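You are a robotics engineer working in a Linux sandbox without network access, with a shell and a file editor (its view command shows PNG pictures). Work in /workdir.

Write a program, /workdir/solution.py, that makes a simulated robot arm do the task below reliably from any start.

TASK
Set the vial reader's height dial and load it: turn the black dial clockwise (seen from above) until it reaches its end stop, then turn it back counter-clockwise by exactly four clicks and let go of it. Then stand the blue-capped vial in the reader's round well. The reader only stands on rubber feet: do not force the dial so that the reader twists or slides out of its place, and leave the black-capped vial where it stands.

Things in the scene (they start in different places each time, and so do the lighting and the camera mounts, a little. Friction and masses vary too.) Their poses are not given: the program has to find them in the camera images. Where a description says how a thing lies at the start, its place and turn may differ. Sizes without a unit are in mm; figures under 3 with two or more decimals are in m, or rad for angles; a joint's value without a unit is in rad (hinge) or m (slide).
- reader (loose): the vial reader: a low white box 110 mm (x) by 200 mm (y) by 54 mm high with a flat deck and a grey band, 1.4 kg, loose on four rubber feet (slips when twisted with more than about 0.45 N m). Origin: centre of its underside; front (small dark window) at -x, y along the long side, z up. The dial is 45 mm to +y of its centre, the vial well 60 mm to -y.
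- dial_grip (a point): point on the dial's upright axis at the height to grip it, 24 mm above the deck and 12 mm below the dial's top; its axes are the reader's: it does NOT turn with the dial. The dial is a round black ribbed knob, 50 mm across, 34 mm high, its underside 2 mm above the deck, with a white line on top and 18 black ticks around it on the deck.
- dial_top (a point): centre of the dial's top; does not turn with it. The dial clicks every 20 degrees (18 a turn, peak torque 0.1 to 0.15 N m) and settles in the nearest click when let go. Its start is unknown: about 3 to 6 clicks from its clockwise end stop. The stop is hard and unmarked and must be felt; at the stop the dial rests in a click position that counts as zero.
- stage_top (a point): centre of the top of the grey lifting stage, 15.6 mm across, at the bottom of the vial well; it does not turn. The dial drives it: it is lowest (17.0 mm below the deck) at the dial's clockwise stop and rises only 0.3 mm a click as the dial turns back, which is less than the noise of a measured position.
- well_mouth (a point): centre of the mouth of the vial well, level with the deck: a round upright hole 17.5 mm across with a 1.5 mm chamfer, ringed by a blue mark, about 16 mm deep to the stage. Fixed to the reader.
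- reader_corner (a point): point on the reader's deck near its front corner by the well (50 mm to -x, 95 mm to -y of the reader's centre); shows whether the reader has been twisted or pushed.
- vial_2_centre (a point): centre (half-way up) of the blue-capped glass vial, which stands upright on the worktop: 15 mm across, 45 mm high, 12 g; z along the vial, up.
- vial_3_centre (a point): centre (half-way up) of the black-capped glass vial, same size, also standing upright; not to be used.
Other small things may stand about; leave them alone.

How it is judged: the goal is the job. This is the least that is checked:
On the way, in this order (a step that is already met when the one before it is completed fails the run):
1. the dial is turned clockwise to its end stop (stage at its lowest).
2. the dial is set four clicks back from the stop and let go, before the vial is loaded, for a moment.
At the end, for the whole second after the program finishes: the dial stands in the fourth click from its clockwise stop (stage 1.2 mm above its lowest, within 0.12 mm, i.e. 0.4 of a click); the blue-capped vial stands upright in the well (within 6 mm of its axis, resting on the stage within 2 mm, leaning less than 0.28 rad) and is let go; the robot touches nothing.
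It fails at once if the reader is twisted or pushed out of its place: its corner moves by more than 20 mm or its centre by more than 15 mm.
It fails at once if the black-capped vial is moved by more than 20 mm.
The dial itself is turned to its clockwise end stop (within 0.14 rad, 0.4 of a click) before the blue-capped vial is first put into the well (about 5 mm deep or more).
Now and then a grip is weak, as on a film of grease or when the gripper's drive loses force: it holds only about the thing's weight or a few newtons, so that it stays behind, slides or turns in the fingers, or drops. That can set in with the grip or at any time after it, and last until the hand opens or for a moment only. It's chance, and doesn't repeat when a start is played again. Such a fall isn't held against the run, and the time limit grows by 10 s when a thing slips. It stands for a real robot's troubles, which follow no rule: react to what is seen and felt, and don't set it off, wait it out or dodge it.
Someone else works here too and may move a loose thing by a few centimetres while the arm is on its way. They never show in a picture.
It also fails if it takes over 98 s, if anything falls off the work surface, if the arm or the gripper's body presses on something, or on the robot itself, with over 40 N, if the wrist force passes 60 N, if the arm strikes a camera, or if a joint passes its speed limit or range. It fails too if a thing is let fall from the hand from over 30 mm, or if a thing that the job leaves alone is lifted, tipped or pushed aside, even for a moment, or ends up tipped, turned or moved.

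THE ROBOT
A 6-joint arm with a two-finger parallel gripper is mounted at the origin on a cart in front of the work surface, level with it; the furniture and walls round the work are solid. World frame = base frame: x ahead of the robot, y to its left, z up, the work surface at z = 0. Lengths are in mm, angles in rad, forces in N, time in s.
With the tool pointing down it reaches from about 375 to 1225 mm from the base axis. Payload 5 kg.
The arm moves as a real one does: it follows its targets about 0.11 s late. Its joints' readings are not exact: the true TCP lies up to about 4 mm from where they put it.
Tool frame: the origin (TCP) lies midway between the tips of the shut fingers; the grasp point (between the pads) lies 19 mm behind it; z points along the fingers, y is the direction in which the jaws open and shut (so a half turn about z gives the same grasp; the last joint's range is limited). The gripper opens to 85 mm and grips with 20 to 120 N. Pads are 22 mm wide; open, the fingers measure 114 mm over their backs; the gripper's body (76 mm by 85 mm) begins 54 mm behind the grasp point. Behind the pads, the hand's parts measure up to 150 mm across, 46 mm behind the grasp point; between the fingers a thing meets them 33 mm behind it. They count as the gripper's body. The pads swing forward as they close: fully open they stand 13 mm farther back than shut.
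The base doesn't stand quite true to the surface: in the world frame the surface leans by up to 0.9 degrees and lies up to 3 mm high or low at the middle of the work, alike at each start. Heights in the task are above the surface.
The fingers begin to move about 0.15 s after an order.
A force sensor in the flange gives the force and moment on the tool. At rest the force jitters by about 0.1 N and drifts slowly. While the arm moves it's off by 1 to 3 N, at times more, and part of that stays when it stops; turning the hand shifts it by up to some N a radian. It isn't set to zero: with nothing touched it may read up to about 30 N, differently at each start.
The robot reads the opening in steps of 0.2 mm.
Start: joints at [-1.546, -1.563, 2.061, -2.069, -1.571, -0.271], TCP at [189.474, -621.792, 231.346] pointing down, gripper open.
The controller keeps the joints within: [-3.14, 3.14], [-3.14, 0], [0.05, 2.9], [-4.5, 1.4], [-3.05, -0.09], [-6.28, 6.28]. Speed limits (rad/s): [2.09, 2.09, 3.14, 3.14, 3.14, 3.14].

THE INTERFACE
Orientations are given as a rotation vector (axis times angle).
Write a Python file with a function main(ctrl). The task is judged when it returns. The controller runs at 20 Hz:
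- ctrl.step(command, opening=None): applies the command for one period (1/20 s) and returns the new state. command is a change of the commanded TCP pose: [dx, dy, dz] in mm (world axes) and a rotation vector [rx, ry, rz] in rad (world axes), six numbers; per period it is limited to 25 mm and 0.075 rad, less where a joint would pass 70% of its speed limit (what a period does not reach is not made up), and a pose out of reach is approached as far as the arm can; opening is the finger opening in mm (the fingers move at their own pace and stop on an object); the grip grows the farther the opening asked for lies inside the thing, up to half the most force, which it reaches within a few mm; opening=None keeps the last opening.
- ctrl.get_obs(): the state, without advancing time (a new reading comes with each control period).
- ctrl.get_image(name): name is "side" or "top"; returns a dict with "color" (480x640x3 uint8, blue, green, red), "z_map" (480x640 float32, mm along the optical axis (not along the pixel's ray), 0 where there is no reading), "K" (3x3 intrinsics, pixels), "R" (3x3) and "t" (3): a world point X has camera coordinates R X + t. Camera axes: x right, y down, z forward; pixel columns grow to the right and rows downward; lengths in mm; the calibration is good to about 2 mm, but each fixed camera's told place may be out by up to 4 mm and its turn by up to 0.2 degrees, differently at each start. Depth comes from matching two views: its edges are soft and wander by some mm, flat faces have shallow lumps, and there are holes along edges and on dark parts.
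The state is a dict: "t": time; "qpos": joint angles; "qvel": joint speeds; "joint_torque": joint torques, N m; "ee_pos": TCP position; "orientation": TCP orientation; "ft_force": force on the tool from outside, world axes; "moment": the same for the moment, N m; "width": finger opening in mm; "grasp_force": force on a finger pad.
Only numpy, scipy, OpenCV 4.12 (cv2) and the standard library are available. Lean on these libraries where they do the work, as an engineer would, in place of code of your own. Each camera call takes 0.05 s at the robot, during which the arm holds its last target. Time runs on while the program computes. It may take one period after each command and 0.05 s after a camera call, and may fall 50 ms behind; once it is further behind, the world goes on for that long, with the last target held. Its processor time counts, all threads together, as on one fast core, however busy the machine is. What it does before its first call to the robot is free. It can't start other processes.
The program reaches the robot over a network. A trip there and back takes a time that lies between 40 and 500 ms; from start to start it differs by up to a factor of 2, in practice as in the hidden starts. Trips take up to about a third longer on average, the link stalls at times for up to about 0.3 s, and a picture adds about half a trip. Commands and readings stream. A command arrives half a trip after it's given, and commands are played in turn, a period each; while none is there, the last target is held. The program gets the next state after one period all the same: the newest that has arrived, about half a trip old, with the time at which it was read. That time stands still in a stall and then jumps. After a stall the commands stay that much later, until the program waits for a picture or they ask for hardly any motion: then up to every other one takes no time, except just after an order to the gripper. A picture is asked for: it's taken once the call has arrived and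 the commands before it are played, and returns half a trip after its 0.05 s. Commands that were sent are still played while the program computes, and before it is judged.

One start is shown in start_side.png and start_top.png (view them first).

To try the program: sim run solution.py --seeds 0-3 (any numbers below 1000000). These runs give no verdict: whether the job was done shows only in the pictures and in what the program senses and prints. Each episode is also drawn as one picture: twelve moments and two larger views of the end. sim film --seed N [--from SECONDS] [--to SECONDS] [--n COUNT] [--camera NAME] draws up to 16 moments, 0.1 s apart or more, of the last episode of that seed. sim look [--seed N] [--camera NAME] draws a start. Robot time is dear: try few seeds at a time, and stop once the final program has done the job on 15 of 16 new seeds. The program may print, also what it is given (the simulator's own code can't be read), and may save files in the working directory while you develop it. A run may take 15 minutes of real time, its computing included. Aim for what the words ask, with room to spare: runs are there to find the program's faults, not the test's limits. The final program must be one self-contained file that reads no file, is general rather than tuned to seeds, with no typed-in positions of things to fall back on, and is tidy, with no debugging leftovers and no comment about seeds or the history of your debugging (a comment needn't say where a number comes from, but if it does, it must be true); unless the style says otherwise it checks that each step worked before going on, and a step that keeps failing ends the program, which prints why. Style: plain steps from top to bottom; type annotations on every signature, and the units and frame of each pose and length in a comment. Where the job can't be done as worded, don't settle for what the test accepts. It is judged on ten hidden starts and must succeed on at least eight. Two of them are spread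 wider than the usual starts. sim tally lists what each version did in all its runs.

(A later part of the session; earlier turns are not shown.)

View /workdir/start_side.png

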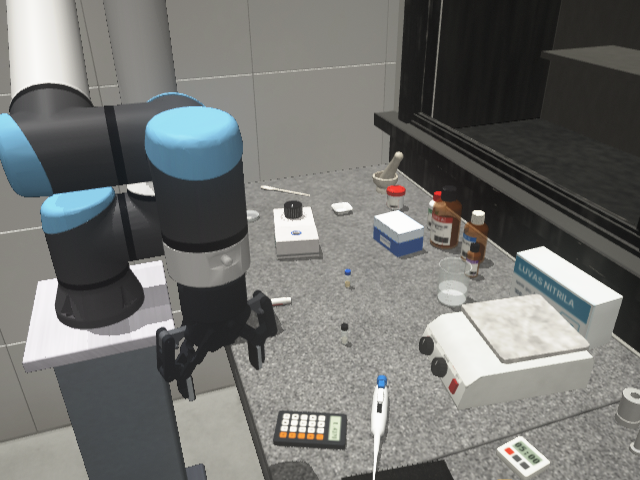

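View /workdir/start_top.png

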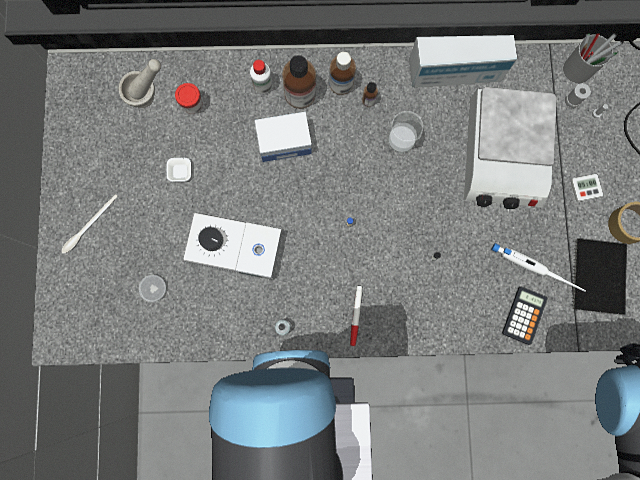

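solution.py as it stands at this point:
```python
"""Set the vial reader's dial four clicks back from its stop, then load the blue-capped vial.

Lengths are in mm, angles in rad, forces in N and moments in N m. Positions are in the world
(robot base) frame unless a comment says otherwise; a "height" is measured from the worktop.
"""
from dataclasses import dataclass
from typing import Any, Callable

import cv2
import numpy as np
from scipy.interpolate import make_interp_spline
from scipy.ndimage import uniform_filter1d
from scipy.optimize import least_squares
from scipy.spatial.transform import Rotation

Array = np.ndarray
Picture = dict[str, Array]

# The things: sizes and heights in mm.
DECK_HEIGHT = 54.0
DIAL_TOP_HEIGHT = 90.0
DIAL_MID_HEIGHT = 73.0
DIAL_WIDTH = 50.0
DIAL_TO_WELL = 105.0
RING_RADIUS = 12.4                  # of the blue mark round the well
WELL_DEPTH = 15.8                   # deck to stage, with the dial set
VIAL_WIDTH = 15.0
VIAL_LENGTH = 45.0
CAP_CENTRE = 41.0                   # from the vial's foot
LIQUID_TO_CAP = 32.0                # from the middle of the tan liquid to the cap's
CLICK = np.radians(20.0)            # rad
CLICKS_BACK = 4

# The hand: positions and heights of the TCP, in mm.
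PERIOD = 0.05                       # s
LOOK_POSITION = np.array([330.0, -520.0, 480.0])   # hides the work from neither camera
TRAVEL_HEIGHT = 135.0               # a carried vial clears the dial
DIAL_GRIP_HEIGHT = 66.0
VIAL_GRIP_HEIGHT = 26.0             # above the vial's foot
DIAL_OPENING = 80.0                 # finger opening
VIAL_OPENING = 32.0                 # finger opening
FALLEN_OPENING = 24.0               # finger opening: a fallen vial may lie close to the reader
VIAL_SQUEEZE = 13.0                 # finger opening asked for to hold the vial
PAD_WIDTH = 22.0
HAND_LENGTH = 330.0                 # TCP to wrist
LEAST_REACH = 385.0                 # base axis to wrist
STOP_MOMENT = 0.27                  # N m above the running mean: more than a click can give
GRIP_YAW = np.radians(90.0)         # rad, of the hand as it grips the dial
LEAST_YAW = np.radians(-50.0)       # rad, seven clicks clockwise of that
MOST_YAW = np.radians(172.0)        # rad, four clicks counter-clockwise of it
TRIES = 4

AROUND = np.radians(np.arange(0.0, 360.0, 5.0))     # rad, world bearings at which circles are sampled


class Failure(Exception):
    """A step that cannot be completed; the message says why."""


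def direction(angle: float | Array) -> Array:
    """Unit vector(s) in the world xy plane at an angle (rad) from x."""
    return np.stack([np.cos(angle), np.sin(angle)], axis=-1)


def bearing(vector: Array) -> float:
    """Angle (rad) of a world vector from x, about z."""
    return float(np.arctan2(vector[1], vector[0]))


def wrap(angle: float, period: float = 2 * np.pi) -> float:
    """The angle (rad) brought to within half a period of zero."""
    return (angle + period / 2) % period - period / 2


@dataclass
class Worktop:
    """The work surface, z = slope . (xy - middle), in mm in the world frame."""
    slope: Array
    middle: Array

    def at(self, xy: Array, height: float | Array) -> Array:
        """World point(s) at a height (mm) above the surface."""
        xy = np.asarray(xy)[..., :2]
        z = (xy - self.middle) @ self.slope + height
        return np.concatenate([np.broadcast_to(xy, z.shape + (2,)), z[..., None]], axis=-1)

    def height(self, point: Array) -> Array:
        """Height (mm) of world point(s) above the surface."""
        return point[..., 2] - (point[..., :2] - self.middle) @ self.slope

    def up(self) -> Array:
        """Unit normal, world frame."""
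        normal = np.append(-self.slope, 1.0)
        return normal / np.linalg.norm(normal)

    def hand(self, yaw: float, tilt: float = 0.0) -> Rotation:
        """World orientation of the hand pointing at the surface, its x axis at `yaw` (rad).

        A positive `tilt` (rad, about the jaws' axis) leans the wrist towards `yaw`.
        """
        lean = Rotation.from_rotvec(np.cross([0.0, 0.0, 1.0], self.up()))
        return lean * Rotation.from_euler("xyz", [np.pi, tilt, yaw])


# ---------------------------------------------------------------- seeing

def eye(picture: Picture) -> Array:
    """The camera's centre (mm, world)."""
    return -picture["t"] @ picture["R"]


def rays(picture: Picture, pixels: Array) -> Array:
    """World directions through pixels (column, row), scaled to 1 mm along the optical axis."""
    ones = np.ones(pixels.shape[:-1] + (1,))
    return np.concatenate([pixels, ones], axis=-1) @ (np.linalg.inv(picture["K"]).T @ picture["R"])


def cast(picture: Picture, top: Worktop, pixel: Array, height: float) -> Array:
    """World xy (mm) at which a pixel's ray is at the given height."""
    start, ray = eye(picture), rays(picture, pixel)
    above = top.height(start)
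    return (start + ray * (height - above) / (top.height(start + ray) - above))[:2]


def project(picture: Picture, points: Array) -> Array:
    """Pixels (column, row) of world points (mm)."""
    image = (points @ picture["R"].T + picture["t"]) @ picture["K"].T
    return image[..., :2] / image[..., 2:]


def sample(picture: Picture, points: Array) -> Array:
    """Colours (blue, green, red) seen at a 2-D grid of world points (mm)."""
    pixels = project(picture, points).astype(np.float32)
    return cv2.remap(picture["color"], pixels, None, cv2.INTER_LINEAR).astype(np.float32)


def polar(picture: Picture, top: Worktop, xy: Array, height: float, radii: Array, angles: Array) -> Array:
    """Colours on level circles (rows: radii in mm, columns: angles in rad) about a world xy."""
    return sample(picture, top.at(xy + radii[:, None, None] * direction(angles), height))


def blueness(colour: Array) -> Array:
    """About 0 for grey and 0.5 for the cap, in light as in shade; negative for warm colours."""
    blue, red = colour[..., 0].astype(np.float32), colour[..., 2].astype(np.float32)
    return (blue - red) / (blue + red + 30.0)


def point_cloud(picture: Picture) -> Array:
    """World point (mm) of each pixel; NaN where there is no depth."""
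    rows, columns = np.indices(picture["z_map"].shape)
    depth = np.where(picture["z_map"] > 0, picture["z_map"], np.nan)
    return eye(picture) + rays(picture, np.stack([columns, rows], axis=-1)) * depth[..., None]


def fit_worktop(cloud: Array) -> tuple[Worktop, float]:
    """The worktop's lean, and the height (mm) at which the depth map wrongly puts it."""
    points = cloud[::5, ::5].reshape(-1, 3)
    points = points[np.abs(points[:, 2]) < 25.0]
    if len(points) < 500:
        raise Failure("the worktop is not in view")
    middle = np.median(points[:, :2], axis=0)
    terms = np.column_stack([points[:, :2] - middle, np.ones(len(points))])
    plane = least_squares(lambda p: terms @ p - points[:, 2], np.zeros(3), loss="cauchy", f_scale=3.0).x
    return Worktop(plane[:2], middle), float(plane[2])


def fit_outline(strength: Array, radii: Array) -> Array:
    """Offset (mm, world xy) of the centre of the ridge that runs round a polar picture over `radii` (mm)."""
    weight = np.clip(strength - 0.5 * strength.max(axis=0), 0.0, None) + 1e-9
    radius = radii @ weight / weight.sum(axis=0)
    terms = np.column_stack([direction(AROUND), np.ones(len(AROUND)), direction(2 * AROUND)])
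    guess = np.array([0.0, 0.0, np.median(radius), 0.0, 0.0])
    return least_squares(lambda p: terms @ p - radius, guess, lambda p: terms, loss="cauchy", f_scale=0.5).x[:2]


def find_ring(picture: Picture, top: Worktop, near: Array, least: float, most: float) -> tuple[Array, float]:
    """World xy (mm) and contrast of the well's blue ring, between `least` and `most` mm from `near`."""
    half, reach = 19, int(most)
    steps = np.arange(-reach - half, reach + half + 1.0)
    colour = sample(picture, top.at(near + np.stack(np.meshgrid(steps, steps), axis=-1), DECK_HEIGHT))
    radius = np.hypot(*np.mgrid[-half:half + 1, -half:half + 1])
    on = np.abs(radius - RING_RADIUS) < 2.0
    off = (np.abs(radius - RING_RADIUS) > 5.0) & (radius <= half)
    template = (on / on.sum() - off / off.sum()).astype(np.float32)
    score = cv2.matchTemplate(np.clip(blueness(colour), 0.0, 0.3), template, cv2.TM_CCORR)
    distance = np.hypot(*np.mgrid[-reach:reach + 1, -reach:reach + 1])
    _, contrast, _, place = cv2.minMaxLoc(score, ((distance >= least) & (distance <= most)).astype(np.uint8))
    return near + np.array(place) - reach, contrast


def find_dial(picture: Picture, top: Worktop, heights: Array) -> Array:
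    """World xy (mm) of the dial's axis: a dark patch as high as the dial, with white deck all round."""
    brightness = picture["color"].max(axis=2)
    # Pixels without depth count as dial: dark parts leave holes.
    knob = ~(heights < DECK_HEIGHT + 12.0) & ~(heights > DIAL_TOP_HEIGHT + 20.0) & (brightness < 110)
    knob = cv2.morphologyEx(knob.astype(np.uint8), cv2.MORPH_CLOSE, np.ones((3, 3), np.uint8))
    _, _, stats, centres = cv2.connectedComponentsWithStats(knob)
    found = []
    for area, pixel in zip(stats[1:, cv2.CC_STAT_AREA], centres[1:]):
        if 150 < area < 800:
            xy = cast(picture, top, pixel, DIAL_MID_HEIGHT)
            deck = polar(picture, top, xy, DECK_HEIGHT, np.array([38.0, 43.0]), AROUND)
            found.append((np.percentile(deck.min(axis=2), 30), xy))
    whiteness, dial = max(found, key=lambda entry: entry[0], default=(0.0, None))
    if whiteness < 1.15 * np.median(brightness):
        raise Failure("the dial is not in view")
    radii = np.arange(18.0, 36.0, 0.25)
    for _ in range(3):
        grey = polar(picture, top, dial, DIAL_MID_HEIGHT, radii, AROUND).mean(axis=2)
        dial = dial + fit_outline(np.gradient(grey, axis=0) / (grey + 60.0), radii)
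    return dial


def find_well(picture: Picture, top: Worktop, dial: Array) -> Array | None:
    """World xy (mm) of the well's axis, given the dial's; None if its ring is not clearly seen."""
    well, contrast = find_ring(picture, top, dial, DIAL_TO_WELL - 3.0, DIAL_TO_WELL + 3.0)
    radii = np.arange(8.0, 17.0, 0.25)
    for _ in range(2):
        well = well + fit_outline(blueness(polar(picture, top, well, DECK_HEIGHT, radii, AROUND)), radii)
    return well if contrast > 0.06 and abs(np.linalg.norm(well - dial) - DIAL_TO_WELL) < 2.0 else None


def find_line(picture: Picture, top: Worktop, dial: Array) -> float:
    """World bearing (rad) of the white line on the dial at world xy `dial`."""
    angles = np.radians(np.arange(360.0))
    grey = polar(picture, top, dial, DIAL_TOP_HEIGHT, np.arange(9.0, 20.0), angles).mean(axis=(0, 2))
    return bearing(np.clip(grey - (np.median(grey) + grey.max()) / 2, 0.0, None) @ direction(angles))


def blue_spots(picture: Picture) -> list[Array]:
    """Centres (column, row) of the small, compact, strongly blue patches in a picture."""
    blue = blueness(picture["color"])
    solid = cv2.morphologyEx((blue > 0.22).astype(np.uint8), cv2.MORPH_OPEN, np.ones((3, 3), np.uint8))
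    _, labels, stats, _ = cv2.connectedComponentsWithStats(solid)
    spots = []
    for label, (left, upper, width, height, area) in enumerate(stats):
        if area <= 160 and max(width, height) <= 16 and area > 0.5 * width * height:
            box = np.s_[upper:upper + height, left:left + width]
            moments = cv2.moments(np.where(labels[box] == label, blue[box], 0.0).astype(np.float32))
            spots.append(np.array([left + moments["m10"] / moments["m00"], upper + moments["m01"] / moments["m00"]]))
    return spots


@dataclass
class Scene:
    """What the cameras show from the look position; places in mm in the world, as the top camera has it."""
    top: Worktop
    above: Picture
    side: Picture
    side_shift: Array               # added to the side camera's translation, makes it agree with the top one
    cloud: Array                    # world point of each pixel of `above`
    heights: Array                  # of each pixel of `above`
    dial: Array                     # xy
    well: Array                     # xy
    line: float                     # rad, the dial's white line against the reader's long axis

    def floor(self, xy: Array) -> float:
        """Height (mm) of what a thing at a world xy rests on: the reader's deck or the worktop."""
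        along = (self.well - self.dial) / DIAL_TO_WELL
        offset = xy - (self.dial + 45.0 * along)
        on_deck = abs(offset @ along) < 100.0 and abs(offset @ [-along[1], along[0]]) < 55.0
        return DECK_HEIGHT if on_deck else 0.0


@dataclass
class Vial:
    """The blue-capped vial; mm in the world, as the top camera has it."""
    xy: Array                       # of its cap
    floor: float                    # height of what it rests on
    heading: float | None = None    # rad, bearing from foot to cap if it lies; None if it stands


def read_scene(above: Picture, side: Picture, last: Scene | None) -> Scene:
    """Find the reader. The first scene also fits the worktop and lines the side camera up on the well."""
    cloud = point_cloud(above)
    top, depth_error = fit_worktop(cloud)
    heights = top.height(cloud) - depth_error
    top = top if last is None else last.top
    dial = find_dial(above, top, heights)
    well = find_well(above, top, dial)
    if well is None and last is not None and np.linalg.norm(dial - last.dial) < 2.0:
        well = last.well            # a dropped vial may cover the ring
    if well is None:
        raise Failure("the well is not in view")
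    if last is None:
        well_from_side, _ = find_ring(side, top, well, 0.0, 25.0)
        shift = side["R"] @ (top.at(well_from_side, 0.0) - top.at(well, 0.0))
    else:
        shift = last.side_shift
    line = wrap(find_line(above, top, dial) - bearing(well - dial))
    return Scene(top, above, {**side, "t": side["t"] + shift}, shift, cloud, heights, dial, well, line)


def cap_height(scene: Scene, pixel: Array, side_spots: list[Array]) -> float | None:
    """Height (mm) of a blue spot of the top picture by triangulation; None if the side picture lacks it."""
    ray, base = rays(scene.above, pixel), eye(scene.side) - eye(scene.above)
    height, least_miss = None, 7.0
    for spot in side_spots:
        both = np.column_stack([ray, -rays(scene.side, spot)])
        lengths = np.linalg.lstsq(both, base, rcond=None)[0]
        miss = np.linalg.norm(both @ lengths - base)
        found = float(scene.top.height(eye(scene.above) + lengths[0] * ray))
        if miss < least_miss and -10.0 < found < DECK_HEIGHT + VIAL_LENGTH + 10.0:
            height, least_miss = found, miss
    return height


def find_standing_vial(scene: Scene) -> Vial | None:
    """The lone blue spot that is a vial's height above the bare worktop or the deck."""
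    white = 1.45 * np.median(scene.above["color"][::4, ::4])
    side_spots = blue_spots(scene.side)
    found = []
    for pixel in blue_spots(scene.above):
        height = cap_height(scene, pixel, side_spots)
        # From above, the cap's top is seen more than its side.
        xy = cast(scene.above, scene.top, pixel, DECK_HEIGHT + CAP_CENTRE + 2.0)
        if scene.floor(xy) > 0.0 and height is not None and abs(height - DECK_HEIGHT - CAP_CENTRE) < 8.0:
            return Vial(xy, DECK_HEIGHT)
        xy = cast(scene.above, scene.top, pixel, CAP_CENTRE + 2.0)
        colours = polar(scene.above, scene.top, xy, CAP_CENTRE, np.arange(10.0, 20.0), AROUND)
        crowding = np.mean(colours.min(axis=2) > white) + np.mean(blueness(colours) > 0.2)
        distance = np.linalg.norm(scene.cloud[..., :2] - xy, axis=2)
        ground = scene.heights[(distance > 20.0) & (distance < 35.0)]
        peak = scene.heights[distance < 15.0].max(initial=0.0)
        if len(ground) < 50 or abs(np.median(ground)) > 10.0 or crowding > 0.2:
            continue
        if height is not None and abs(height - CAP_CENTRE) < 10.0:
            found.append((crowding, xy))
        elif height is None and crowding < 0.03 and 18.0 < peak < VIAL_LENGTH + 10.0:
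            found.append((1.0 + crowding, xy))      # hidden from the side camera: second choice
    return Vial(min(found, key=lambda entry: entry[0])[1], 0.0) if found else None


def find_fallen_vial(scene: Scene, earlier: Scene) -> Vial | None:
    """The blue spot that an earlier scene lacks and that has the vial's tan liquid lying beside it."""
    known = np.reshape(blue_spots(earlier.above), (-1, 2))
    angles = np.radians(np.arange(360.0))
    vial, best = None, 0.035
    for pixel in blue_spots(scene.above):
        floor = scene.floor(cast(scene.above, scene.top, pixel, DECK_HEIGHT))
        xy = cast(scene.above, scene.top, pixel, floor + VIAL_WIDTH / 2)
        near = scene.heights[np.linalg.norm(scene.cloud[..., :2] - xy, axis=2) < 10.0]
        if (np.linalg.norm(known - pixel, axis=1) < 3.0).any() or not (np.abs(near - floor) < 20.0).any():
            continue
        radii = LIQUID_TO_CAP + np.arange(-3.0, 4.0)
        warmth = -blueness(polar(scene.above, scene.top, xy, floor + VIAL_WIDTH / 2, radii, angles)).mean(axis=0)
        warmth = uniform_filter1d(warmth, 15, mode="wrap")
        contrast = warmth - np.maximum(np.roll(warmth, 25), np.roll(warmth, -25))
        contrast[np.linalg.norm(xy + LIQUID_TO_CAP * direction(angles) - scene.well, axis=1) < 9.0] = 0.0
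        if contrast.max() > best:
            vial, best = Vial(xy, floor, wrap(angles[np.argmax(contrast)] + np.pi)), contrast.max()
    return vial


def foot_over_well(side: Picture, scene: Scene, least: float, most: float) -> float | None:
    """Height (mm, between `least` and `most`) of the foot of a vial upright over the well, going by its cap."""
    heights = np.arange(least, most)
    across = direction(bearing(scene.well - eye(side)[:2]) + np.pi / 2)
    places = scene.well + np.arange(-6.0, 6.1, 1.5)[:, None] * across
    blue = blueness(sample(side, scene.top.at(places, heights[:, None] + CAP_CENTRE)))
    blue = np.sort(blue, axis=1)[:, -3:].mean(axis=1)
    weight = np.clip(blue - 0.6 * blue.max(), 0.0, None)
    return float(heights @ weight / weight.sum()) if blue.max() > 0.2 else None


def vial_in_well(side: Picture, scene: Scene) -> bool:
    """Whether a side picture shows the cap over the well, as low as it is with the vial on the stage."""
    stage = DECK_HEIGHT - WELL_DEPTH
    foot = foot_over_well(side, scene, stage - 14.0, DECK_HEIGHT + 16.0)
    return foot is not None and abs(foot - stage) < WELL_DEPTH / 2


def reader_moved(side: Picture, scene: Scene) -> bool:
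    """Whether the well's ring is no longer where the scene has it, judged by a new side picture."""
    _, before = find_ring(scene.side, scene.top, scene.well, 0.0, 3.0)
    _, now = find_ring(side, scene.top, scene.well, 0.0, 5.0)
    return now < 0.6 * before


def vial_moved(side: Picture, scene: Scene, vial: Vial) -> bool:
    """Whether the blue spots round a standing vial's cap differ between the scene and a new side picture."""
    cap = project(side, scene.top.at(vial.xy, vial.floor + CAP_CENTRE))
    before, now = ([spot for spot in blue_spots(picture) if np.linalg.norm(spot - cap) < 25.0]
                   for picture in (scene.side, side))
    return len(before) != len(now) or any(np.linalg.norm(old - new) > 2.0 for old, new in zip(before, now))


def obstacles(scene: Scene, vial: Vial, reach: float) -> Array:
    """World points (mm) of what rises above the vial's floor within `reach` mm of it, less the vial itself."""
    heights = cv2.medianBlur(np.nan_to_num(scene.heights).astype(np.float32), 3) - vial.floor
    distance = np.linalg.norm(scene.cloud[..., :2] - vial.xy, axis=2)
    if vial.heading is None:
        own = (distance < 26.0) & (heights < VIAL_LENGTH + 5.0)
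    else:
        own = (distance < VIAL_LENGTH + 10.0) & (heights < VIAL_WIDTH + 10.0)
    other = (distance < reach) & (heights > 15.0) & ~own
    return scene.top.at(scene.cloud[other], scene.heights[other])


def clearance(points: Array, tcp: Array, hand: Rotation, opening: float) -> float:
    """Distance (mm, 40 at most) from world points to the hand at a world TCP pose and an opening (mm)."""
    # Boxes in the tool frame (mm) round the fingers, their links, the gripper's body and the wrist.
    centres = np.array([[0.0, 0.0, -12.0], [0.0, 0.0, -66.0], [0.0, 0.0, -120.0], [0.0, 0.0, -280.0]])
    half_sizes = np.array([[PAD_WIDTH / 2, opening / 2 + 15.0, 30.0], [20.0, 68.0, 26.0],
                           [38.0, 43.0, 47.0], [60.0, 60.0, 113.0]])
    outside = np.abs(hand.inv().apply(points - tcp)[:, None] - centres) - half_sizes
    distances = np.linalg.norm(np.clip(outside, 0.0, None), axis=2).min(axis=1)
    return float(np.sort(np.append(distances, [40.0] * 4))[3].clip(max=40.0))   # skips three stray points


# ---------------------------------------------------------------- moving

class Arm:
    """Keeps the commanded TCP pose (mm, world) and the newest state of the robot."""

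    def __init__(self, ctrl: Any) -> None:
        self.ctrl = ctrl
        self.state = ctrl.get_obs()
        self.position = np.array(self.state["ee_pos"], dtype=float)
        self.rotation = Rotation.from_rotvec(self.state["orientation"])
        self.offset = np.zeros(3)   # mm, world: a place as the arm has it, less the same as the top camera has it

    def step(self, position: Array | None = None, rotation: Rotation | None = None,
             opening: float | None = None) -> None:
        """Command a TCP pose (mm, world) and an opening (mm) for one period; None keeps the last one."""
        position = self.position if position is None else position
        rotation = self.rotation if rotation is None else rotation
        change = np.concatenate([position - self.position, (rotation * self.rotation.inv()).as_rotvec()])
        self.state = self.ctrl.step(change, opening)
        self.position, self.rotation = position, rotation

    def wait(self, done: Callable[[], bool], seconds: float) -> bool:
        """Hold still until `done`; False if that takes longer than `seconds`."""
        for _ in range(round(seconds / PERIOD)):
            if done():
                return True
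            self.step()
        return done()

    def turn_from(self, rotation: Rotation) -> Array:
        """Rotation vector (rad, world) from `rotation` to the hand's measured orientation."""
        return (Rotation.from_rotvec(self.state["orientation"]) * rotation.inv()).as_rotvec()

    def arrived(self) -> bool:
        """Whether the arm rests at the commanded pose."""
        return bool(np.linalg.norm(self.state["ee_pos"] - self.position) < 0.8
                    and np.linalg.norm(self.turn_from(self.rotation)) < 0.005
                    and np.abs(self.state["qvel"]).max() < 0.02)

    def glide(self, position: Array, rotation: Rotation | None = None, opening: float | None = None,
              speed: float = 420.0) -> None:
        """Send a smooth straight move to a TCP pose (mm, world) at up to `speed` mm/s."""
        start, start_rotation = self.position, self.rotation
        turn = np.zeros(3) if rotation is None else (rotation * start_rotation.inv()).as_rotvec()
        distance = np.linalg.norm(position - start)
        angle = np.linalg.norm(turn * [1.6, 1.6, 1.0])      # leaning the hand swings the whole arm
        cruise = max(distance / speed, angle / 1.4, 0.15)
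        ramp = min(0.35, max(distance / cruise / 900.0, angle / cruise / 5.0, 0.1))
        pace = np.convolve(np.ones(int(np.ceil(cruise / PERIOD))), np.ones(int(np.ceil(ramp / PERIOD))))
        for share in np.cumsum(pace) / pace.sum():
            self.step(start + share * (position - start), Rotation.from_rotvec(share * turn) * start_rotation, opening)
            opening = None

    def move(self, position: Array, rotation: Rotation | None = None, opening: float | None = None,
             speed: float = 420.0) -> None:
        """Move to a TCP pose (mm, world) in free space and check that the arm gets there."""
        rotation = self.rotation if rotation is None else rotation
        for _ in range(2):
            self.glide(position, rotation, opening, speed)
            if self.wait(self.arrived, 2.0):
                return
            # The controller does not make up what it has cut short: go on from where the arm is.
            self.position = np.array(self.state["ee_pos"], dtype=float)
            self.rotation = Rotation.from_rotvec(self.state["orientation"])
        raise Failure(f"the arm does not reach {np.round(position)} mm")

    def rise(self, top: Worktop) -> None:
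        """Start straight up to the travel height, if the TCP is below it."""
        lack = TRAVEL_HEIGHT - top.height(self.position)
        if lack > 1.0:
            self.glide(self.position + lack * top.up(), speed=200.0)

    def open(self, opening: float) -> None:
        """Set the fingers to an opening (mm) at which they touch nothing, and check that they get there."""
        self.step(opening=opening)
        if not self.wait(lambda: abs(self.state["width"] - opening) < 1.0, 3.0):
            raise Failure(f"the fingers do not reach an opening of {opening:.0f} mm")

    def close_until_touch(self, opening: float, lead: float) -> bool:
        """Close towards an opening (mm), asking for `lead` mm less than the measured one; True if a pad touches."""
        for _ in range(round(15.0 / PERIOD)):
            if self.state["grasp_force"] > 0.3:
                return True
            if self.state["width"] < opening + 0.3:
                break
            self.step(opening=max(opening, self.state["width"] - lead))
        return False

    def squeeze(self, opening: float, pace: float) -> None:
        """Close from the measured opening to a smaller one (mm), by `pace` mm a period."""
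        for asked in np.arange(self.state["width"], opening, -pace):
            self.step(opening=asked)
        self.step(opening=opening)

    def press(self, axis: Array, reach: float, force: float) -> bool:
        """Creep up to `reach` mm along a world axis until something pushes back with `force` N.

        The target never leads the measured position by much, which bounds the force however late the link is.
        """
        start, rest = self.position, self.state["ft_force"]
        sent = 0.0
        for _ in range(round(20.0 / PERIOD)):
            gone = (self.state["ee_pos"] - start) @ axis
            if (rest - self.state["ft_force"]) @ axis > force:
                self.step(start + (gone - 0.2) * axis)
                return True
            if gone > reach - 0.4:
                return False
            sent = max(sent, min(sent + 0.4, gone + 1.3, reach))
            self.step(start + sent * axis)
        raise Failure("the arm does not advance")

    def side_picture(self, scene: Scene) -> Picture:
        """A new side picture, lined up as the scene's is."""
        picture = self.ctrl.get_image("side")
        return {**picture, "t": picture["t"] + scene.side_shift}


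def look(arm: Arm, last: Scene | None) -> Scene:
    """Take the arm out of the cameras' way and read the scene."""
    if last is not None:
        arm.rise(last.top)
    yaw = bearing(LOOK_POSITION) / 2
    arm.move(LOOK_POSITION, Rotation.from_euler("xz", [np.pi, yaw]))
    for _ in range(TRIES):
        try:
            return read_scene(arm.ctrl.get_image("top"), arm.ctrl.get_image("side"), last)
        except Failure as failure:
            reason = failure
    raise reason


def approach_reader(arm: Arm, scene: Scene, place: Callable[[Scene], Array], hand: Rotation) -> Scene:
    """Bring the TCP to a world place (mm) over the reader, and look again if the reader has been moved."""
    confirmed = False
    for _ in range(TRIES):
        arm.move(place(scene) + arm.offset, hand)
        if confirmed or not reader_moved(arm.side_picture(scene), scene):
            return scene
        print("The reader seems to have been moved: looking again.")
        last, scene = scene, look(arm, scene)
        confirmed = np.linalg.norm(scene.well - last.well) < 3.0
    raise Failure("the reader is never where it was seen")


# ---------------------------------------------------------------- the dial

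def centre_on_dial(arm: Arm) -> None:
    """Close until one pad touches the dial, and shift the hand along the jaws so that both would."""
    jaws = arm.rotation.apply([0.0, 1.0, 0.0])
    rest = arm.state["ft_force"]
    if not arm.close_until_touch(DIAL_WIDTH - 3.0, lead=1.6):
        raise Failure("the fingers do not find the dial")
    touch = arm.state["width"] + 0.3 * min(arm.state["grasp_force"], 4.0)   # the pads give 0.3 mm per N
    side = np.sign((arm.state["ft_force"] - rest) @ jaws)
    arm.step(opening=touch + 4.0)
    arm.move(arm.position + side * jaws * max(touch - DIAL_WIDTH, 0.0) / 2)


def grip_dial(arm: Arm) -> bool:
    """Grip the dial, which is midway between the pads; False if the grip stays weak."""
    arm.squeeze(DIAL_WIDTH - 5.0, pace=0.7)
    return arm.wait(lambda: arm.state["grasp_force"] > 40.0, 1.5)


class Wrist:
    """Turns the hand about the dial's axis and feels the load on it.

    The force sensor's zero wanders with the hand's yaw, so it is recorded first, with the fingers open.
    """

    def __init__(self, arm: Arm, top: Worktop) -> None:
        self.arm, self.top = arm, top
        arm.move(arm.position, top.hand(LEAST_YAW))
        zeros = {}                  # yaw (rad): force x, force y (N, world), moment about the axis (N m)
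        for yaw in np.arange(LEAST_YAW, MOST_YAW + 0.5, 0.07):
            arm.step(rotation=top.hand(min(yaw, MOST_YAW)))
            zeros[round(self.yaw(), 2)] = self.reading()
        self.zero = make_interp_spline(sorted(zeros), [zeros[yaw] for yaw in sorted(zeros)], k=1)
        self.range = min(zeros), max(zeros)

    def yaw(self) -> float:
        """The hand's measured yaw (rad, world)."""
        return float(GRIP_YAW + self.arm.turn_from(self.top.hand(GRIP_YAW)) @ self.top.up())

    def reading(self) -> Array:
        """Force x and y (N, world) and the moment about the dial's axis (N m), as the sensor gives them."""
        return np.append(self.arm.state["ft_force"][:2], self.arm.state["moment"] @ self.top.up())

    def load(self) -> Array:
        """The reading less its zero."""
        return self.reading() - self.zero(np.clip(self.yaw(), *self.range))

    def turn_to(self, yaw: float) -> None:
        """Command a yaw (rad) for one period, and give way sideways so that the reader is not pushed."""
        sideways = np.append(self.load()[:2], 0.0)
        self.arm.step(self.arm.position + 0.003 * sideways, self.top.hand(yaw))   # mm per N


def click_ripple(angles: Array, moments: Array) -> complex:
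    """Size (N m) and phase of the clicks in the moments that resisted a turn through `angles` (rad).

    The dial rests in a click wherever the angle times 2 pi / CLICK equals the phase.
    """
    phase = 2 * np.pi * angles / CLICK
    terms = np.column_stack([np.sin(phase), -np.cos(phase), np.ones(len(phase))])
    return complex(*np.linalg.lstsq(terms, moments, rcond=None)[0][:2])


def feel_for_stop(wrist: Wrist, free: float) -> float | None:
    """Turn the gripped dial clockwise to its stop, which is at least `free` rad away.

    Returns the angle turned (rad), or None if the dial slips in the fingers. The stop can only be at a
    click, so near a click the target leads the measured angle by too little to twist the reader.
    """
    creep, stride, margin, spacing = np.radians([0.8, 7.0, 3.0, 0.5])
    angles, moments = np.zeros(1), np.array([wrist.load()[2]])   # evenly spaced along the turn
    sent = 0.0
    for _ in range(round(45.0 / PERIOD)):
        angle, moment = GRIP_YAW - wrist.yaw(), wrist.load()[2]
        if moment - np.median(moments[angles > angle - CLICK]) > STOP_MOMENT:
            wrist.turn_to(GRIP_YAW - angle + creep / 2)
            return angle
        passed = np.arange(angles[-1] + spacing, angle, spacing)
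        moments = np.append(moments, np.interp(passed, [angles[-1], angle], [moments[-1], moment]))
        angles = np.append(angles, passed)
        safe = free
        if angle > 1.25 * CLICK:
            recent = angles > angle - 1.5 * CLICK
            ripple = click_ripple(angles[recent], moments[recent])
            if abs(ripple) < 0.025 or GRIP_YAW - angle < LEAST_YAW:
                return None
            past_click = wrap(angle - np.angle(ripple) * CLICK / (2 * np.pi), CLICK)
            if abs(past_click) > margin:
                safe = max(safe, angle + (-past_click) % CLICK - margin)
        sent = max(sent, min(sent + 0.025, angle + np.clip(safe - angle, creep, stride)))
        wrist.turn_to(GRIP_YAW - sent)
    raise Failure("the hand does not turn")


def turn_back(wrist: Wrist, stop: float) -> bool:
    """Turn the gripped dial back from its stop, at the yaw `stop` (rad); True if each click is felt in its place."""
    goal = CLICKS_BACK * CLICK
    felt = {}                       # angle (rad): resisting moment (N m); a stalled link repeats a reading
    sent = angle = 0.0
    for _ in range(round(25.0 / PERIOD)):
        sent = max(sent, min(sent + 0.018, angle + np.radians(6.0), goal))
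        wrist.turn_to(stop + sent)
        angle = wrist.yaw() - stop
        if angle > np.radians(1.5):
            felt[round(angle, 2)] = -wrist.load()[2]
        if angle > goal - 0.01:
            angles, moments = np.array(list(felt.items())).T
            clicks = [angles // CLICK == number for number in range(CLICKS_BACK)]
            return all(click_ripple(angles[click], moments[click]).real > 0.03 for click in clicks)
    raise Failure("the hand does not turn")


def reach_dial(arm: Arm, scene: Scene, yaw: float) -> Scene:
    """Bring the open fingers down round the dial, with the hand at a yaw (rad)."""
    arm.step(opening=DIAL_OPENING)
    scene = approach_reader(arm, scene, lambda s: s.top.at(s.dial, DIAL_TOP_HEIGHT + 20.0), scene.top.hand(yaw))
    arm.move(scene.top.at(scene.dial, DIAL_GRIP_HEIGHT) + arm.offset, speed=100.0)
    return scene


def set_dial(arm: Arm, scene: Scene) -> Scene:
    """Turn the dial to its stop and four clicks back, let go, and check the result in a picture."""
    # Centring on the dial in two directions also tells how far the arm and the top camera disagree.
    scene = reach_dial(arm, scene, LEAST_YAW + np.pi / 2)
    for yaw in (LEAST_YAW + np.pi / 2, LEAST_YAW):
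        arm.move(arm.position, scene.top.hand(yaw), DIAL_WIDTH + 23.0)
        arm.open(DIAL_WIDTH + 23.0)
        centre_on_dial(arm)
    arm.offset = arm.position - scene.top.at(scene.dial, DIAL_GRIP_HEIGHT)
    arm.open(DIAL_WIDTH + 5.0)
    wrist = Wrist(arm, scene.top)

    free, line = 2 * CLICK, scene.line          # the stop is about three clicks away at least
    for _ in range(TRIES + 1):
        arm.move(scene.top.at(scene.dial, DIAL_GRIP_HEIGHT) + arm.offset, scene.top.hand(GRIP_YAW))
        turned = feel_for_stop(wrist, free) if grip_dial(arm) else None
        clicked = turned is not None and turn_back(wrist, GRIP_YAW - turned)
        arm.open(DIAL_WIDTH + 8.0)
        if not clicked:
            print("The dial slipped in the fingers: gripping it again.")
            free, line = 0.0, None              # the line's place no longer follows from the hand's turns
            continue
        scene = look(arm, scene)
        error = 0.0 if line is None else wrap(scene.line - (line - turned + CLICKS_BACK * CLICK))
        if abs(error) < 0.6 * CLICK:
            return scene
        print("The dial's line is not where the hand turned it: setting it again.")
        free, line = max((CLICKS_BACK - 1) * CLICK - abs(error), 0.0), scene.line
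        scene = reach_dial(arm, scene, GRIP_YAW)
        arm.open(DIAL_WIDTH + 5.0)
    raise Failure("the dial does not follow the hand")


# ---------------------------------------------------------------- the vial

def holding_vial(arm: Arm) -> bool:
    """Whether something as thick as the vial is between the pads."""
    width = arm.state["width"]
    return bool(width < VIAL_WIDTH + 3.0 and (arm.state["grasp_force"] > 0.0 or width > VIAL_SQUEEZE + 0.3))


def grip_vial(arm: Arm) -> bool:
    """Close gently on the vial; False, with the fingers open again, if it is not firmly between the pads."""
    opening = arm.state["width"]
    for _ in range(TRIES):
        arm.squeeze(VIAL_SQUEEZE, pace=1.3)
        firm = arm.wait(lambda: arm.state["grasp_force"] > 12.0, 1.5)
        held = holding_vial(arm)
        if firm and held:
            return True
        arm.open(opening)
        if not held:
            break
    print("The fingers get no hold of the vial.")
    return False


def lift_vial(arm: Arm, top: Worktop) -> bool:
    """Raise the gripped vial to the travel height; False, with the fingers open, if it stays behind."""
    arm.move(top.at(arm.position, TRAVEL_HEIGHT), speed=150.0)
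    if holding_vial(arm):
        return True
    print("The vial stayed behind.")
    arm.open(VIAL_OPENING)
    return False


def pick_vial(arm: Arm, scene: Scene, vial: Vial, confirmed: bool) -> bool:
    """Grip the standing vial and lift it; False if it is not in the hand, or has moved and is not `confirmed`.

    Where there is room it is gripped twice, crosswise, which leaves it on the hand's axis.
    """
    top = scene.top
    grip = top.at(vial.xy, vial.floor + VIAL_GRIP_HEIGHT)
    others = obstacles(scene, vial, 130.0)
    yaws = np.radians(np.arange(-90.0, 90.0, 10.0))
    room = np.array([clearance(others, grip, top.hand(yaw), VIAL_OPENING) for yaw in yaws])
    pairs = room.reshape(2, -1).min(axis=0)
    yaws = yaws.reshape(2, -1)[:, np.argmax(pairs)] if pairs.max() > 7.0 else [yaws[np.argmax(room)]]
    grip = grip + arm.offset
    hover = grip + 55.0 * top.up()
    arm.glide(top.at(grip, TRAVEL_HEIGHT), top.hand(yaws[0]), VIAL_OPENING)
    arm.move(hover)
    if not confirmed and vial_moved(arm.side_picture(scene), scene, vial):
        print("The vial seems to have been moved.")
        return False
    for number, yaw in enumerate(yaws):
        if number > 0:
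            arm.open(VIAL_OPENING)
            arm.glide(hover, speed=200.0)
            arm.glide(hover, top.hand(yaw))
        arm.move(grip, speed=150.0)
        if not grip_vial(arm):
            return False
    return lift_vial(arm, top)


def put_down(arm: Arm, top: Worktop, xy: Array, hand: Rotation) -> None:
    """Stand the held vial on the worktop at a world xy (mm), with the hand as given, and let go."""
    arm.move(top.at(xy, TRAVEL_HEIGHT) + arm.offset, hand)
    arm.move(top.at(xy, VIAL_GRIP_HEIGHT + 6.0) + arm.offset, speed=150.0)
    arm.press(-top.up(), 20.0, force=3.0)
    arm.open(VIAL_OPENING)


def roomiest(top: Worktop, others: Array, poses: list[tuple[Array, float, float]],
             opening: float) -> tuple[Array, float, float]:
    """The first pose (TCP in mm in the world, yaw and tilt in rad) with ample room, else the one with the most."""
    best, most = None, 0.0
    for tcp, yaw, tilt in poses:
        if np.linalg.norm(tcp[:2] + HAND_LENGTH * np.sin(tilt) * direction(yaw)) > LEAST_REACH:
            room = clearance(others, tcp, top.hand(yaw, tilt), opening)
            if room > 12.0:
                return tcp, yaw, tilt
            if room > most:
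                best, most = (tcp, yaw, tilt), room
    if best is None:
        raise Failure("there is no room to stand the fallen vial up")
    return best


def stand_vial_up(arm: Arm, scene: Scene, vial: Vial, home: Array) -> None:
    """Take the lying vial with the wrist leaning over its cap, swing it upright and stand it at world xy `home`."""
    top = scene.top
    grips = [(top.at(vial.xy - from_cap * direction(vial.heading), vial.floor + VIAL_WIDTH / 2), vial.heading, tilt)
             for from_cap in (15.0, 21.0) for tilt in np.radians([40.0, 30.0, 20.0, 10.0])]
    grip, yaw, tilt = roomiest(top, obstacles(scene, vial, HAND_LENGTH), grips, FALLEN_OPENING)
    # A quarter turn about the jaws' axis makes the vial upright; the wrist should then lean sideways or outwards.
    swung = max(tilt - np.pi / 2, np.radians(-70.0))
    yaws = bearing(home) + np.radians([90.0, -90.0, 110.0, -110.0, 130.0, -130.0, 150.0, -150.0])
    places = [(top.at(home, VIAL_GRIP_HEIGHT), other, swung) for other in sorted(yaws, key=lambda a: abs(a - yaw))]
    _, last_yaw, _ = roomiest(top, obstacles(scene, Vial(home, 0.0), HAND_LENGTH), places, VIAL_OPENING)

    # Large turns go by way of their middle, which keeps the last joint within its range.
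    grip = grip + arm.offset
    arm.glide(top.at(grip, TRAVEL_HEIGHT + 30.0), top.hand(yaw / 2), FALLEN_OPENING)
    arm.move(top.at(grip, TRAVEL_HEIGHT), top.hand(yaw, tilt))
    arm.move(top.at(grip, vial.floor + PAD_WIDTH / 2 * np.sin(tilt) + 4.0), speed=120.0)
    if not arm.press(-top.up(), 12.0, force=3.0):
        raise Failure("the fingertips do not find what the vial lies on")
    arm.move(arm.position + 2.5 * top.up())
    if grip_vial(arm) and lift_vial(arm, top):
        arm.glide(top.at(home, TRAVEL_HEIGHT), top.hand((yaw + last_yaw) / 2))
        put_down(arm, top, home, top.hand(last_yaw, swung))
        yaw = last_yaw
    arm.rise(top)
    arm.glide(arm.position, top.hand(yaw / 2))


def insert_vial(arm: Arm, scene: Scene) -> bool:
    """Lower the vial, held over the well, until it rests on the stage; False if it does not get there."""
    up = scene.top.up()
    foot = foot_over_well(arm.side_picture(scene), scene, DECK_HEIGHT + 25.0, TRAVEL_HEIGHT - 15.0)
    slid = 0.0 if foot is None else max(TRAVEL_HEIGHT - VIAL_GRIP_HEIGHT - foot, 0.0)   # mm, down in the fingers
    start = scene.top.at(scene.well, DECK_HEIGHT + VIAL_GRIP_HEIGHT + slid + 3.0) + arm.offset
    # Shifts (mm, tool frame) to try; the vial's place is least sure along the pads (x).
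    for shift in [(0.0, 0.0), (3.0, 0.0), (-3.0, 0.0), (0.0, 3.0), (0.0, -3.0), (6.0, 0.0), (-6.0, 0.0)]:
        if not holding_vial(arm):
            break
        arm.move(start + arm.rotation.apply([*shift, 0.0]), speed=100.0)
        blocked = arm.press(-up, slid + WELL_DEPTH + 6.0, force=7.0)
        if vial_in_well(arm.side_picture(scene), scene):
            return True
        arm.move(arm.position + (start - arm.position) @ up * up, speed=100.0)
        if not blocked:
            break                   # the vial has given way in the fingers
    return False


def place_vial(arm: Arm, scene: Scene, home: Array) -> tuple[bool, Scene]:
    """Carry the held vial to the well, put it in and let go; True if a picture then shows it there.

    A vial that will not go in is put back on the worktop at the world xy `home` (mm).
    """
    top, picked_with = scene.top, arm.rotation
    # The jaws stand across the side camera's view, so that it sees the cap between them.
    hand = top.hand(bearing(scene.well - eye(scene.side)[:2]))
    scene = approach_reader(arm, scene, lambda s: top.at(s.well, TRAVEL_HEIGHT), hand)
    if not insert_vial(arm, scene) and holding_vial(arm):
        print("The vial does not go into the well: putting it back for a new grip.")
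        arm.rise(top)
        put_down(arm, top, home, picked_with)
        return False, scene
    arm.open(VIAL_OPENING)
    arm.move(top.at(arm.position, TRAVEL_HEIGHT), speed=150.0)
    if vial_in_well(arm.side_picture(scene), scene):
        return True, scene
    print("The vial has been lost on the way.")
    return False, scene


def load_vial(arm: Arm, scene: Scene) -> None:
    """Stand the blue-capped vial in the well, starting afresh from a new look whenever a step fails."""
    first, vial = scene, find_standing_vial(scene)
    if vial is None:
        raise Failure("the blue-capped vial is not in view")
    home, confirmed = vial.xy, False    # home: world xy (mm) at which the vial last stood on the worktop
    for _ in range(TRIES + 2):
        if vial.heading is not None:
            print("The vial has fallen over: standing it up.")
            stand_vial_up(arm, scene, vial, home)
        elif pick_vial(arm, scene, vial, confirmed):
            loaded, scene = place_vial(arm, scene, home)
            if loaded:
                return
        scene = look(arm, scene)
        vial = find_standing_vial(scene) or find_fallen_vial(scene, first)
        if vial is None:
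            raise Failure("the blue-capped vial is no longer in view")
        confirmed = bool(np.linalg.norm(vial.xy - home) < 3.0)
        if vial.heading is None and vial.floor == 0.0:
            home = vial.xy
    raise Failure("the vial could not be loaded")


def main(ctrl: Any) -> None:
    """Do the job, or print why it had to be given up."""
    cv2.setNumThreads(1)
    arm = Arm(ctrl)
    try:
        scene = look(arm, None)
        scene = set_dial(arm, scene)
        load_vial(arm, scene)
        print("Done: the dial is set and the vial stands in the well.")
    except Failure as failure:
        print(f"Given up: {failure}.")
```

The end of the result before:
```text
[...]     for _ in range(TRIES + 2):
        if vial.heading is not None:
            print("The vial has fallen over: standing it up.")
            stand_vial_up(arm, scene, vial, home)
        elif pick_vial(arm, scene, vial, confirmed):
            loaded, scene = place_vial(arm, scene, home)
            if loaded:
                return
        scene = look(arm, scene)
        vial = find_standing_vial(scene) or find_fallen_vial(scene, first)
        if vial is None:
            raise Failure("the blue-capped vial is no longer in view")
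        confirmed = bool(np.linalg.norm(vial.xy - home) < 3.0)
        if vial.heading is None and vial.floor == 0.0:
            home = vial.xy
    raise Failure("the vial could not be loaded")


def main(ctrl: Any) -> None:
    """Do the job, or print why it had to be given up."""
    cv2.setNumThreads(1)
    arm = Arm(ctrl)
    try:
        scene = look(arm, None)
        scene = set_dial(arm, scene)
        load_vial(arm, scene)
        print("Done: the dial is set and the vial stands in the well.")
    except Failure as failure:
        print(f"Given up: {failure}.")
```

```bash
cd /workdir; python3 - <<'E'
s=open('solution.py').read()
def rep(a,b):
    global s
    assert s.count(a)==1,a
    s=s.replace(a,b)
def between(a,b,new):
    global s
    s=s[:s.index(a)]+new+s[s.index(b):]
between("# The hand: positions","class Failure",'''# The hand: sizes, finger openings, and places and heights of the TCP in mm.
PAD_WIDTH = 22.0
HAND_LENGTH = 330.0                 # TCP to wrist, roughly
LEAST_REACH = 385.0                 # base axis to wrist
LOOK_POSITION = np.array([330.0, -520.0, 480.0])    # world; hides the work from neither camera
TRAVEL_HEIGHT = 135.0               # a carried vial clears the dial
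DIAL_GRIP_HEIGHT = 66.0
VIAL_GRIP_HEIGHT = 26.0             # above the vial's foot
DIAL_OPENING = 80.0
VIAL_OPENING = 32.0
FALLEN_OPENING = 24.0               # narrower: a fallen vial may lie close to the reader
VIAL_SQUEEZE = 13.0                 # opening asked for to hold the vial

# Turning the dial: world yaws of the hand in rad, moments in N m.
GRIP_YAW = np.radians(90.0)
LEAST_YAW = np.radians(-50.0)       # seven clicks clockwise of the grip
MOST_YAW = np.radians(172.0)        # just over four clicks counter-clockwise of it
DIAL_DRAG = 0.04                    # moment that is usual while turning, clicks aside
STOP_MOMENT = 0.27                  # above the drag: more than a click can give

PERIOD = 0.05                       # s, of the controller
TRIES = 4
AROUND = np.radians(np.arange(0.0, 360.0, 5.0))     # rad, world bearings at which circles are sampled


''')
rep("        if moment - np.median(moments[angles > angle - CLICK]) > STOP_MOMENT:\n","        drag = max(np.median(moments[angles > angle - CLICK]), DIAL_DRAG)\n        if moment - drag > STOP_MOMENT:\n")
rep("[0.8, 7.0, 3.0, 0.5]","[0.8, 6.0, 3.0, 0.5]")
rep("    arm.press(-top.up(), 20.0, force=3.0)\n","    if not arm.press(-top.up(), VIAL_GRIP_HEIGHT + 12.0, force=3.0):\n        raise Failure(\"the worktop is not felt under the vial\")\n")
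rep('''        scene = look(arm, scene)
        error = 0.0''','''        last, scene = scene, look(arm, scene)
        error = 0.0''')
rep('''0.6 * CLICK:
            return scene
''','''0.6 * CLICK:
            print(f"The dial is set. Its line is {np.degrees(scene.line):.0f} degrees off the reader's long axis, "
                  f"and the well has shifted by {np.linalg.norm(scene.well - last.well):.1f} mm.")
            return scene
''')
between("def load_vial(","def main(",'''def locate_vial(arm: Arm, scene: Scene, earlier: Scene) -> tuple[Vial, Scene]:
    """The vial, standing or fallen since the earlier scene, and the scene that shows it."""
    for _ in range(TRIES):
        vial = find_standing_vial(scene) or find_fallen_vial(scene, earlier)
        if vial is not None:
            return vial, scene
        scene = look(arm, scene)
    raise Failure("the blue-capped vial is not in view")


def load_vial(arm: Arm, scene: Scene) -> None:
    """Stand the blue-capped vial in the well, starting afresh from a new look whenever a step fails."""
    vial, scene = locate_vial(arm, scene, scene)
    first, confirmed = scene, False
    home = vial.xy                  # mm, world: where the vial last stood on the worktop
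    for _ in range(TRIES + 2):
        if vial.heading is not None:
            print("The vial has fallen over: standing it up.")
            stand_vial_up(arm, scene, vial, home)
        elif pick_vial(arm, scene, vial, confirmed):
            loaded, scene = place_vial(arm, scene, home)
            if loaded:
                return
        vial, scene = locate_vial(arm, look(arm, scene), first)
        confirmed = bool(np.linalg.norm(vial.xy - home) < 3.0)
        if vial.heading is None and vial.floor == 0.0:
            home = vial.xy
    raise Failure("the vial could not be loaded")


''')
rep('''        offset = xy - (self.dial + 45.0 * along)
''','''        offset = xy - (self.dial + 45.0 * along)    # mm from the centre of the 200 mm by 110 mm deck
''')
open('solution.py','w').write(s)
E
awk 'length>120' solution.py; r(){ (cat solution.py wrap.txt hook.txt; echo "MODE='$1'") > t_$1.py; sim run t_$1.py --seeds $2 | grep -v foot_over; }; r drop10 15; r slipback30 14
```

```text
seed 15: ran (98.97 s, 0.47 s of it while the program computed)
  peaks (forces smoothed over 0.04 s; joint_speed as a share of its limit): {'wrist_N': 27.42, 'joint_speed': 0.47}
  printed:
    1.3 look: ('dial [521.1 225.4] well [480.  128.7] yaw -113.0 line 5.5', array([0., 0., 0.]))
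    5.5 reach_dial: dial [521.1 225.4] well [480.  128.7] yaw -113.0 line 5.5
    33.2 feel_for_stop: 96.5
    37.6 turn_back: (True, [(0.09+0.02j), (0.1-0.03j), (0.11+0j), (0.05+0.05j)])
    41.2 look: ('dial [521.  225.6] well [480.  128.7] yaw -112.9 line -9.8', array([ 3.6, -4. ,  0. ]))
    The dial is set. Its line is -10 degrees off the reader's long axis, and the well has shifted by 0.0 mm.
    41.2 find_standing_vial: Vial(xy=array([474.13576807, -86.8308158 ]), floor=0.0, heading=None)
    51.7 pick_vial: True
    INJECT drop 52.1083
    53.2 insert_vial: (False, 'depth', -55.0)
    The vial has been lost on the way.
    56.8 look: ('dial [520.9 225.6] well [480.  128.7] yaw -112.9 line -9.7', array([ 3.6, -4. ,  0. ]))
    56.8 find_standing_vial: None
    56.8 find_fallen_vial: Vial(xy=array([426.88316634,  79.31474094]), floor=0.0, heading=np.float64(1.6057029118347828))
    The vial has fallen over: standing it up.
    56.8 roomiest: [92. 10.]
    56.8 roomiest: [100. -70.]
    75.5 stand_vial_up: None
    77.7 look: ('dial [520.9 225.6] well [480.  128.7] yaw -112.9 line -9.8', array([ 3.6, -4. ,  0. ]))
    77.7 find_standing_vial: Vial(xy=array([477.24804828, -93.01433715]), floor=0.0, heading=None)
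    88.0 pick_vial: True
    95.8 insert_vial: (True, 'depth', 16.2)
    Done: the dial is set and the vial stands in the well.
    log 2682
seed 15 drawn, picture: /workdir/pics/film_41_15.png
1 run
seed 14: ran (81.88 s, 0.13 s of it while the program computed)
  peaks (forces smoothed over 0.04 s; joint_speed as a share of its limit): {'wrist_N': 17.83, 'joint_speed': 0.46}
  printed:
    1.3 look: ('dial [443.4  22.5] well [487.1 -73.1] yaw -65.4 line 5.8', array([0., 0., 0.]))
    5.0 reach_dial: dial [443.4  22.5] well [487.1 -73.1] yaw -65.4 line 5.8
    30.5 feel_for_stop: 100.7
    INJECT weak 31.95
    34.7 turn_back: (False, [(0.11-0.01j), (0.1+0j), (0.07-0.01j), (-0.04-0.02j)])
    The dial slipped in the fingers: gripping it again.
    53.4 feel_for_stop: 66.2
    57.6 turn_back: (True, [(0.09-0.01j), (0.09-0j), (0.1-0.03j), (0.08+0.02j)])
    60.9 look: ('dial [443.3  22.5] well [487. -73.] yaw -65.4 line -15.0', array([ 2.5, -7.3,  0. ]))
    The dial is set. Its line is -15 degrees off the reader's long axis, and the well has shifted by 0.2 mm.
    60.9 find_standing_vial: Vial(xy=array([ 532.19748599, -333.55235643]), floor=0.0, heading=None)
    71.1 pick_vial: True
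    78.5 insert_vial: (True, 'depth', 16.0)
    Done: the dial is set and the vial stands in the well.
    log 8024
seed 14 drawn, picture: /workdir/pics/film_42_14.png
1 run
```

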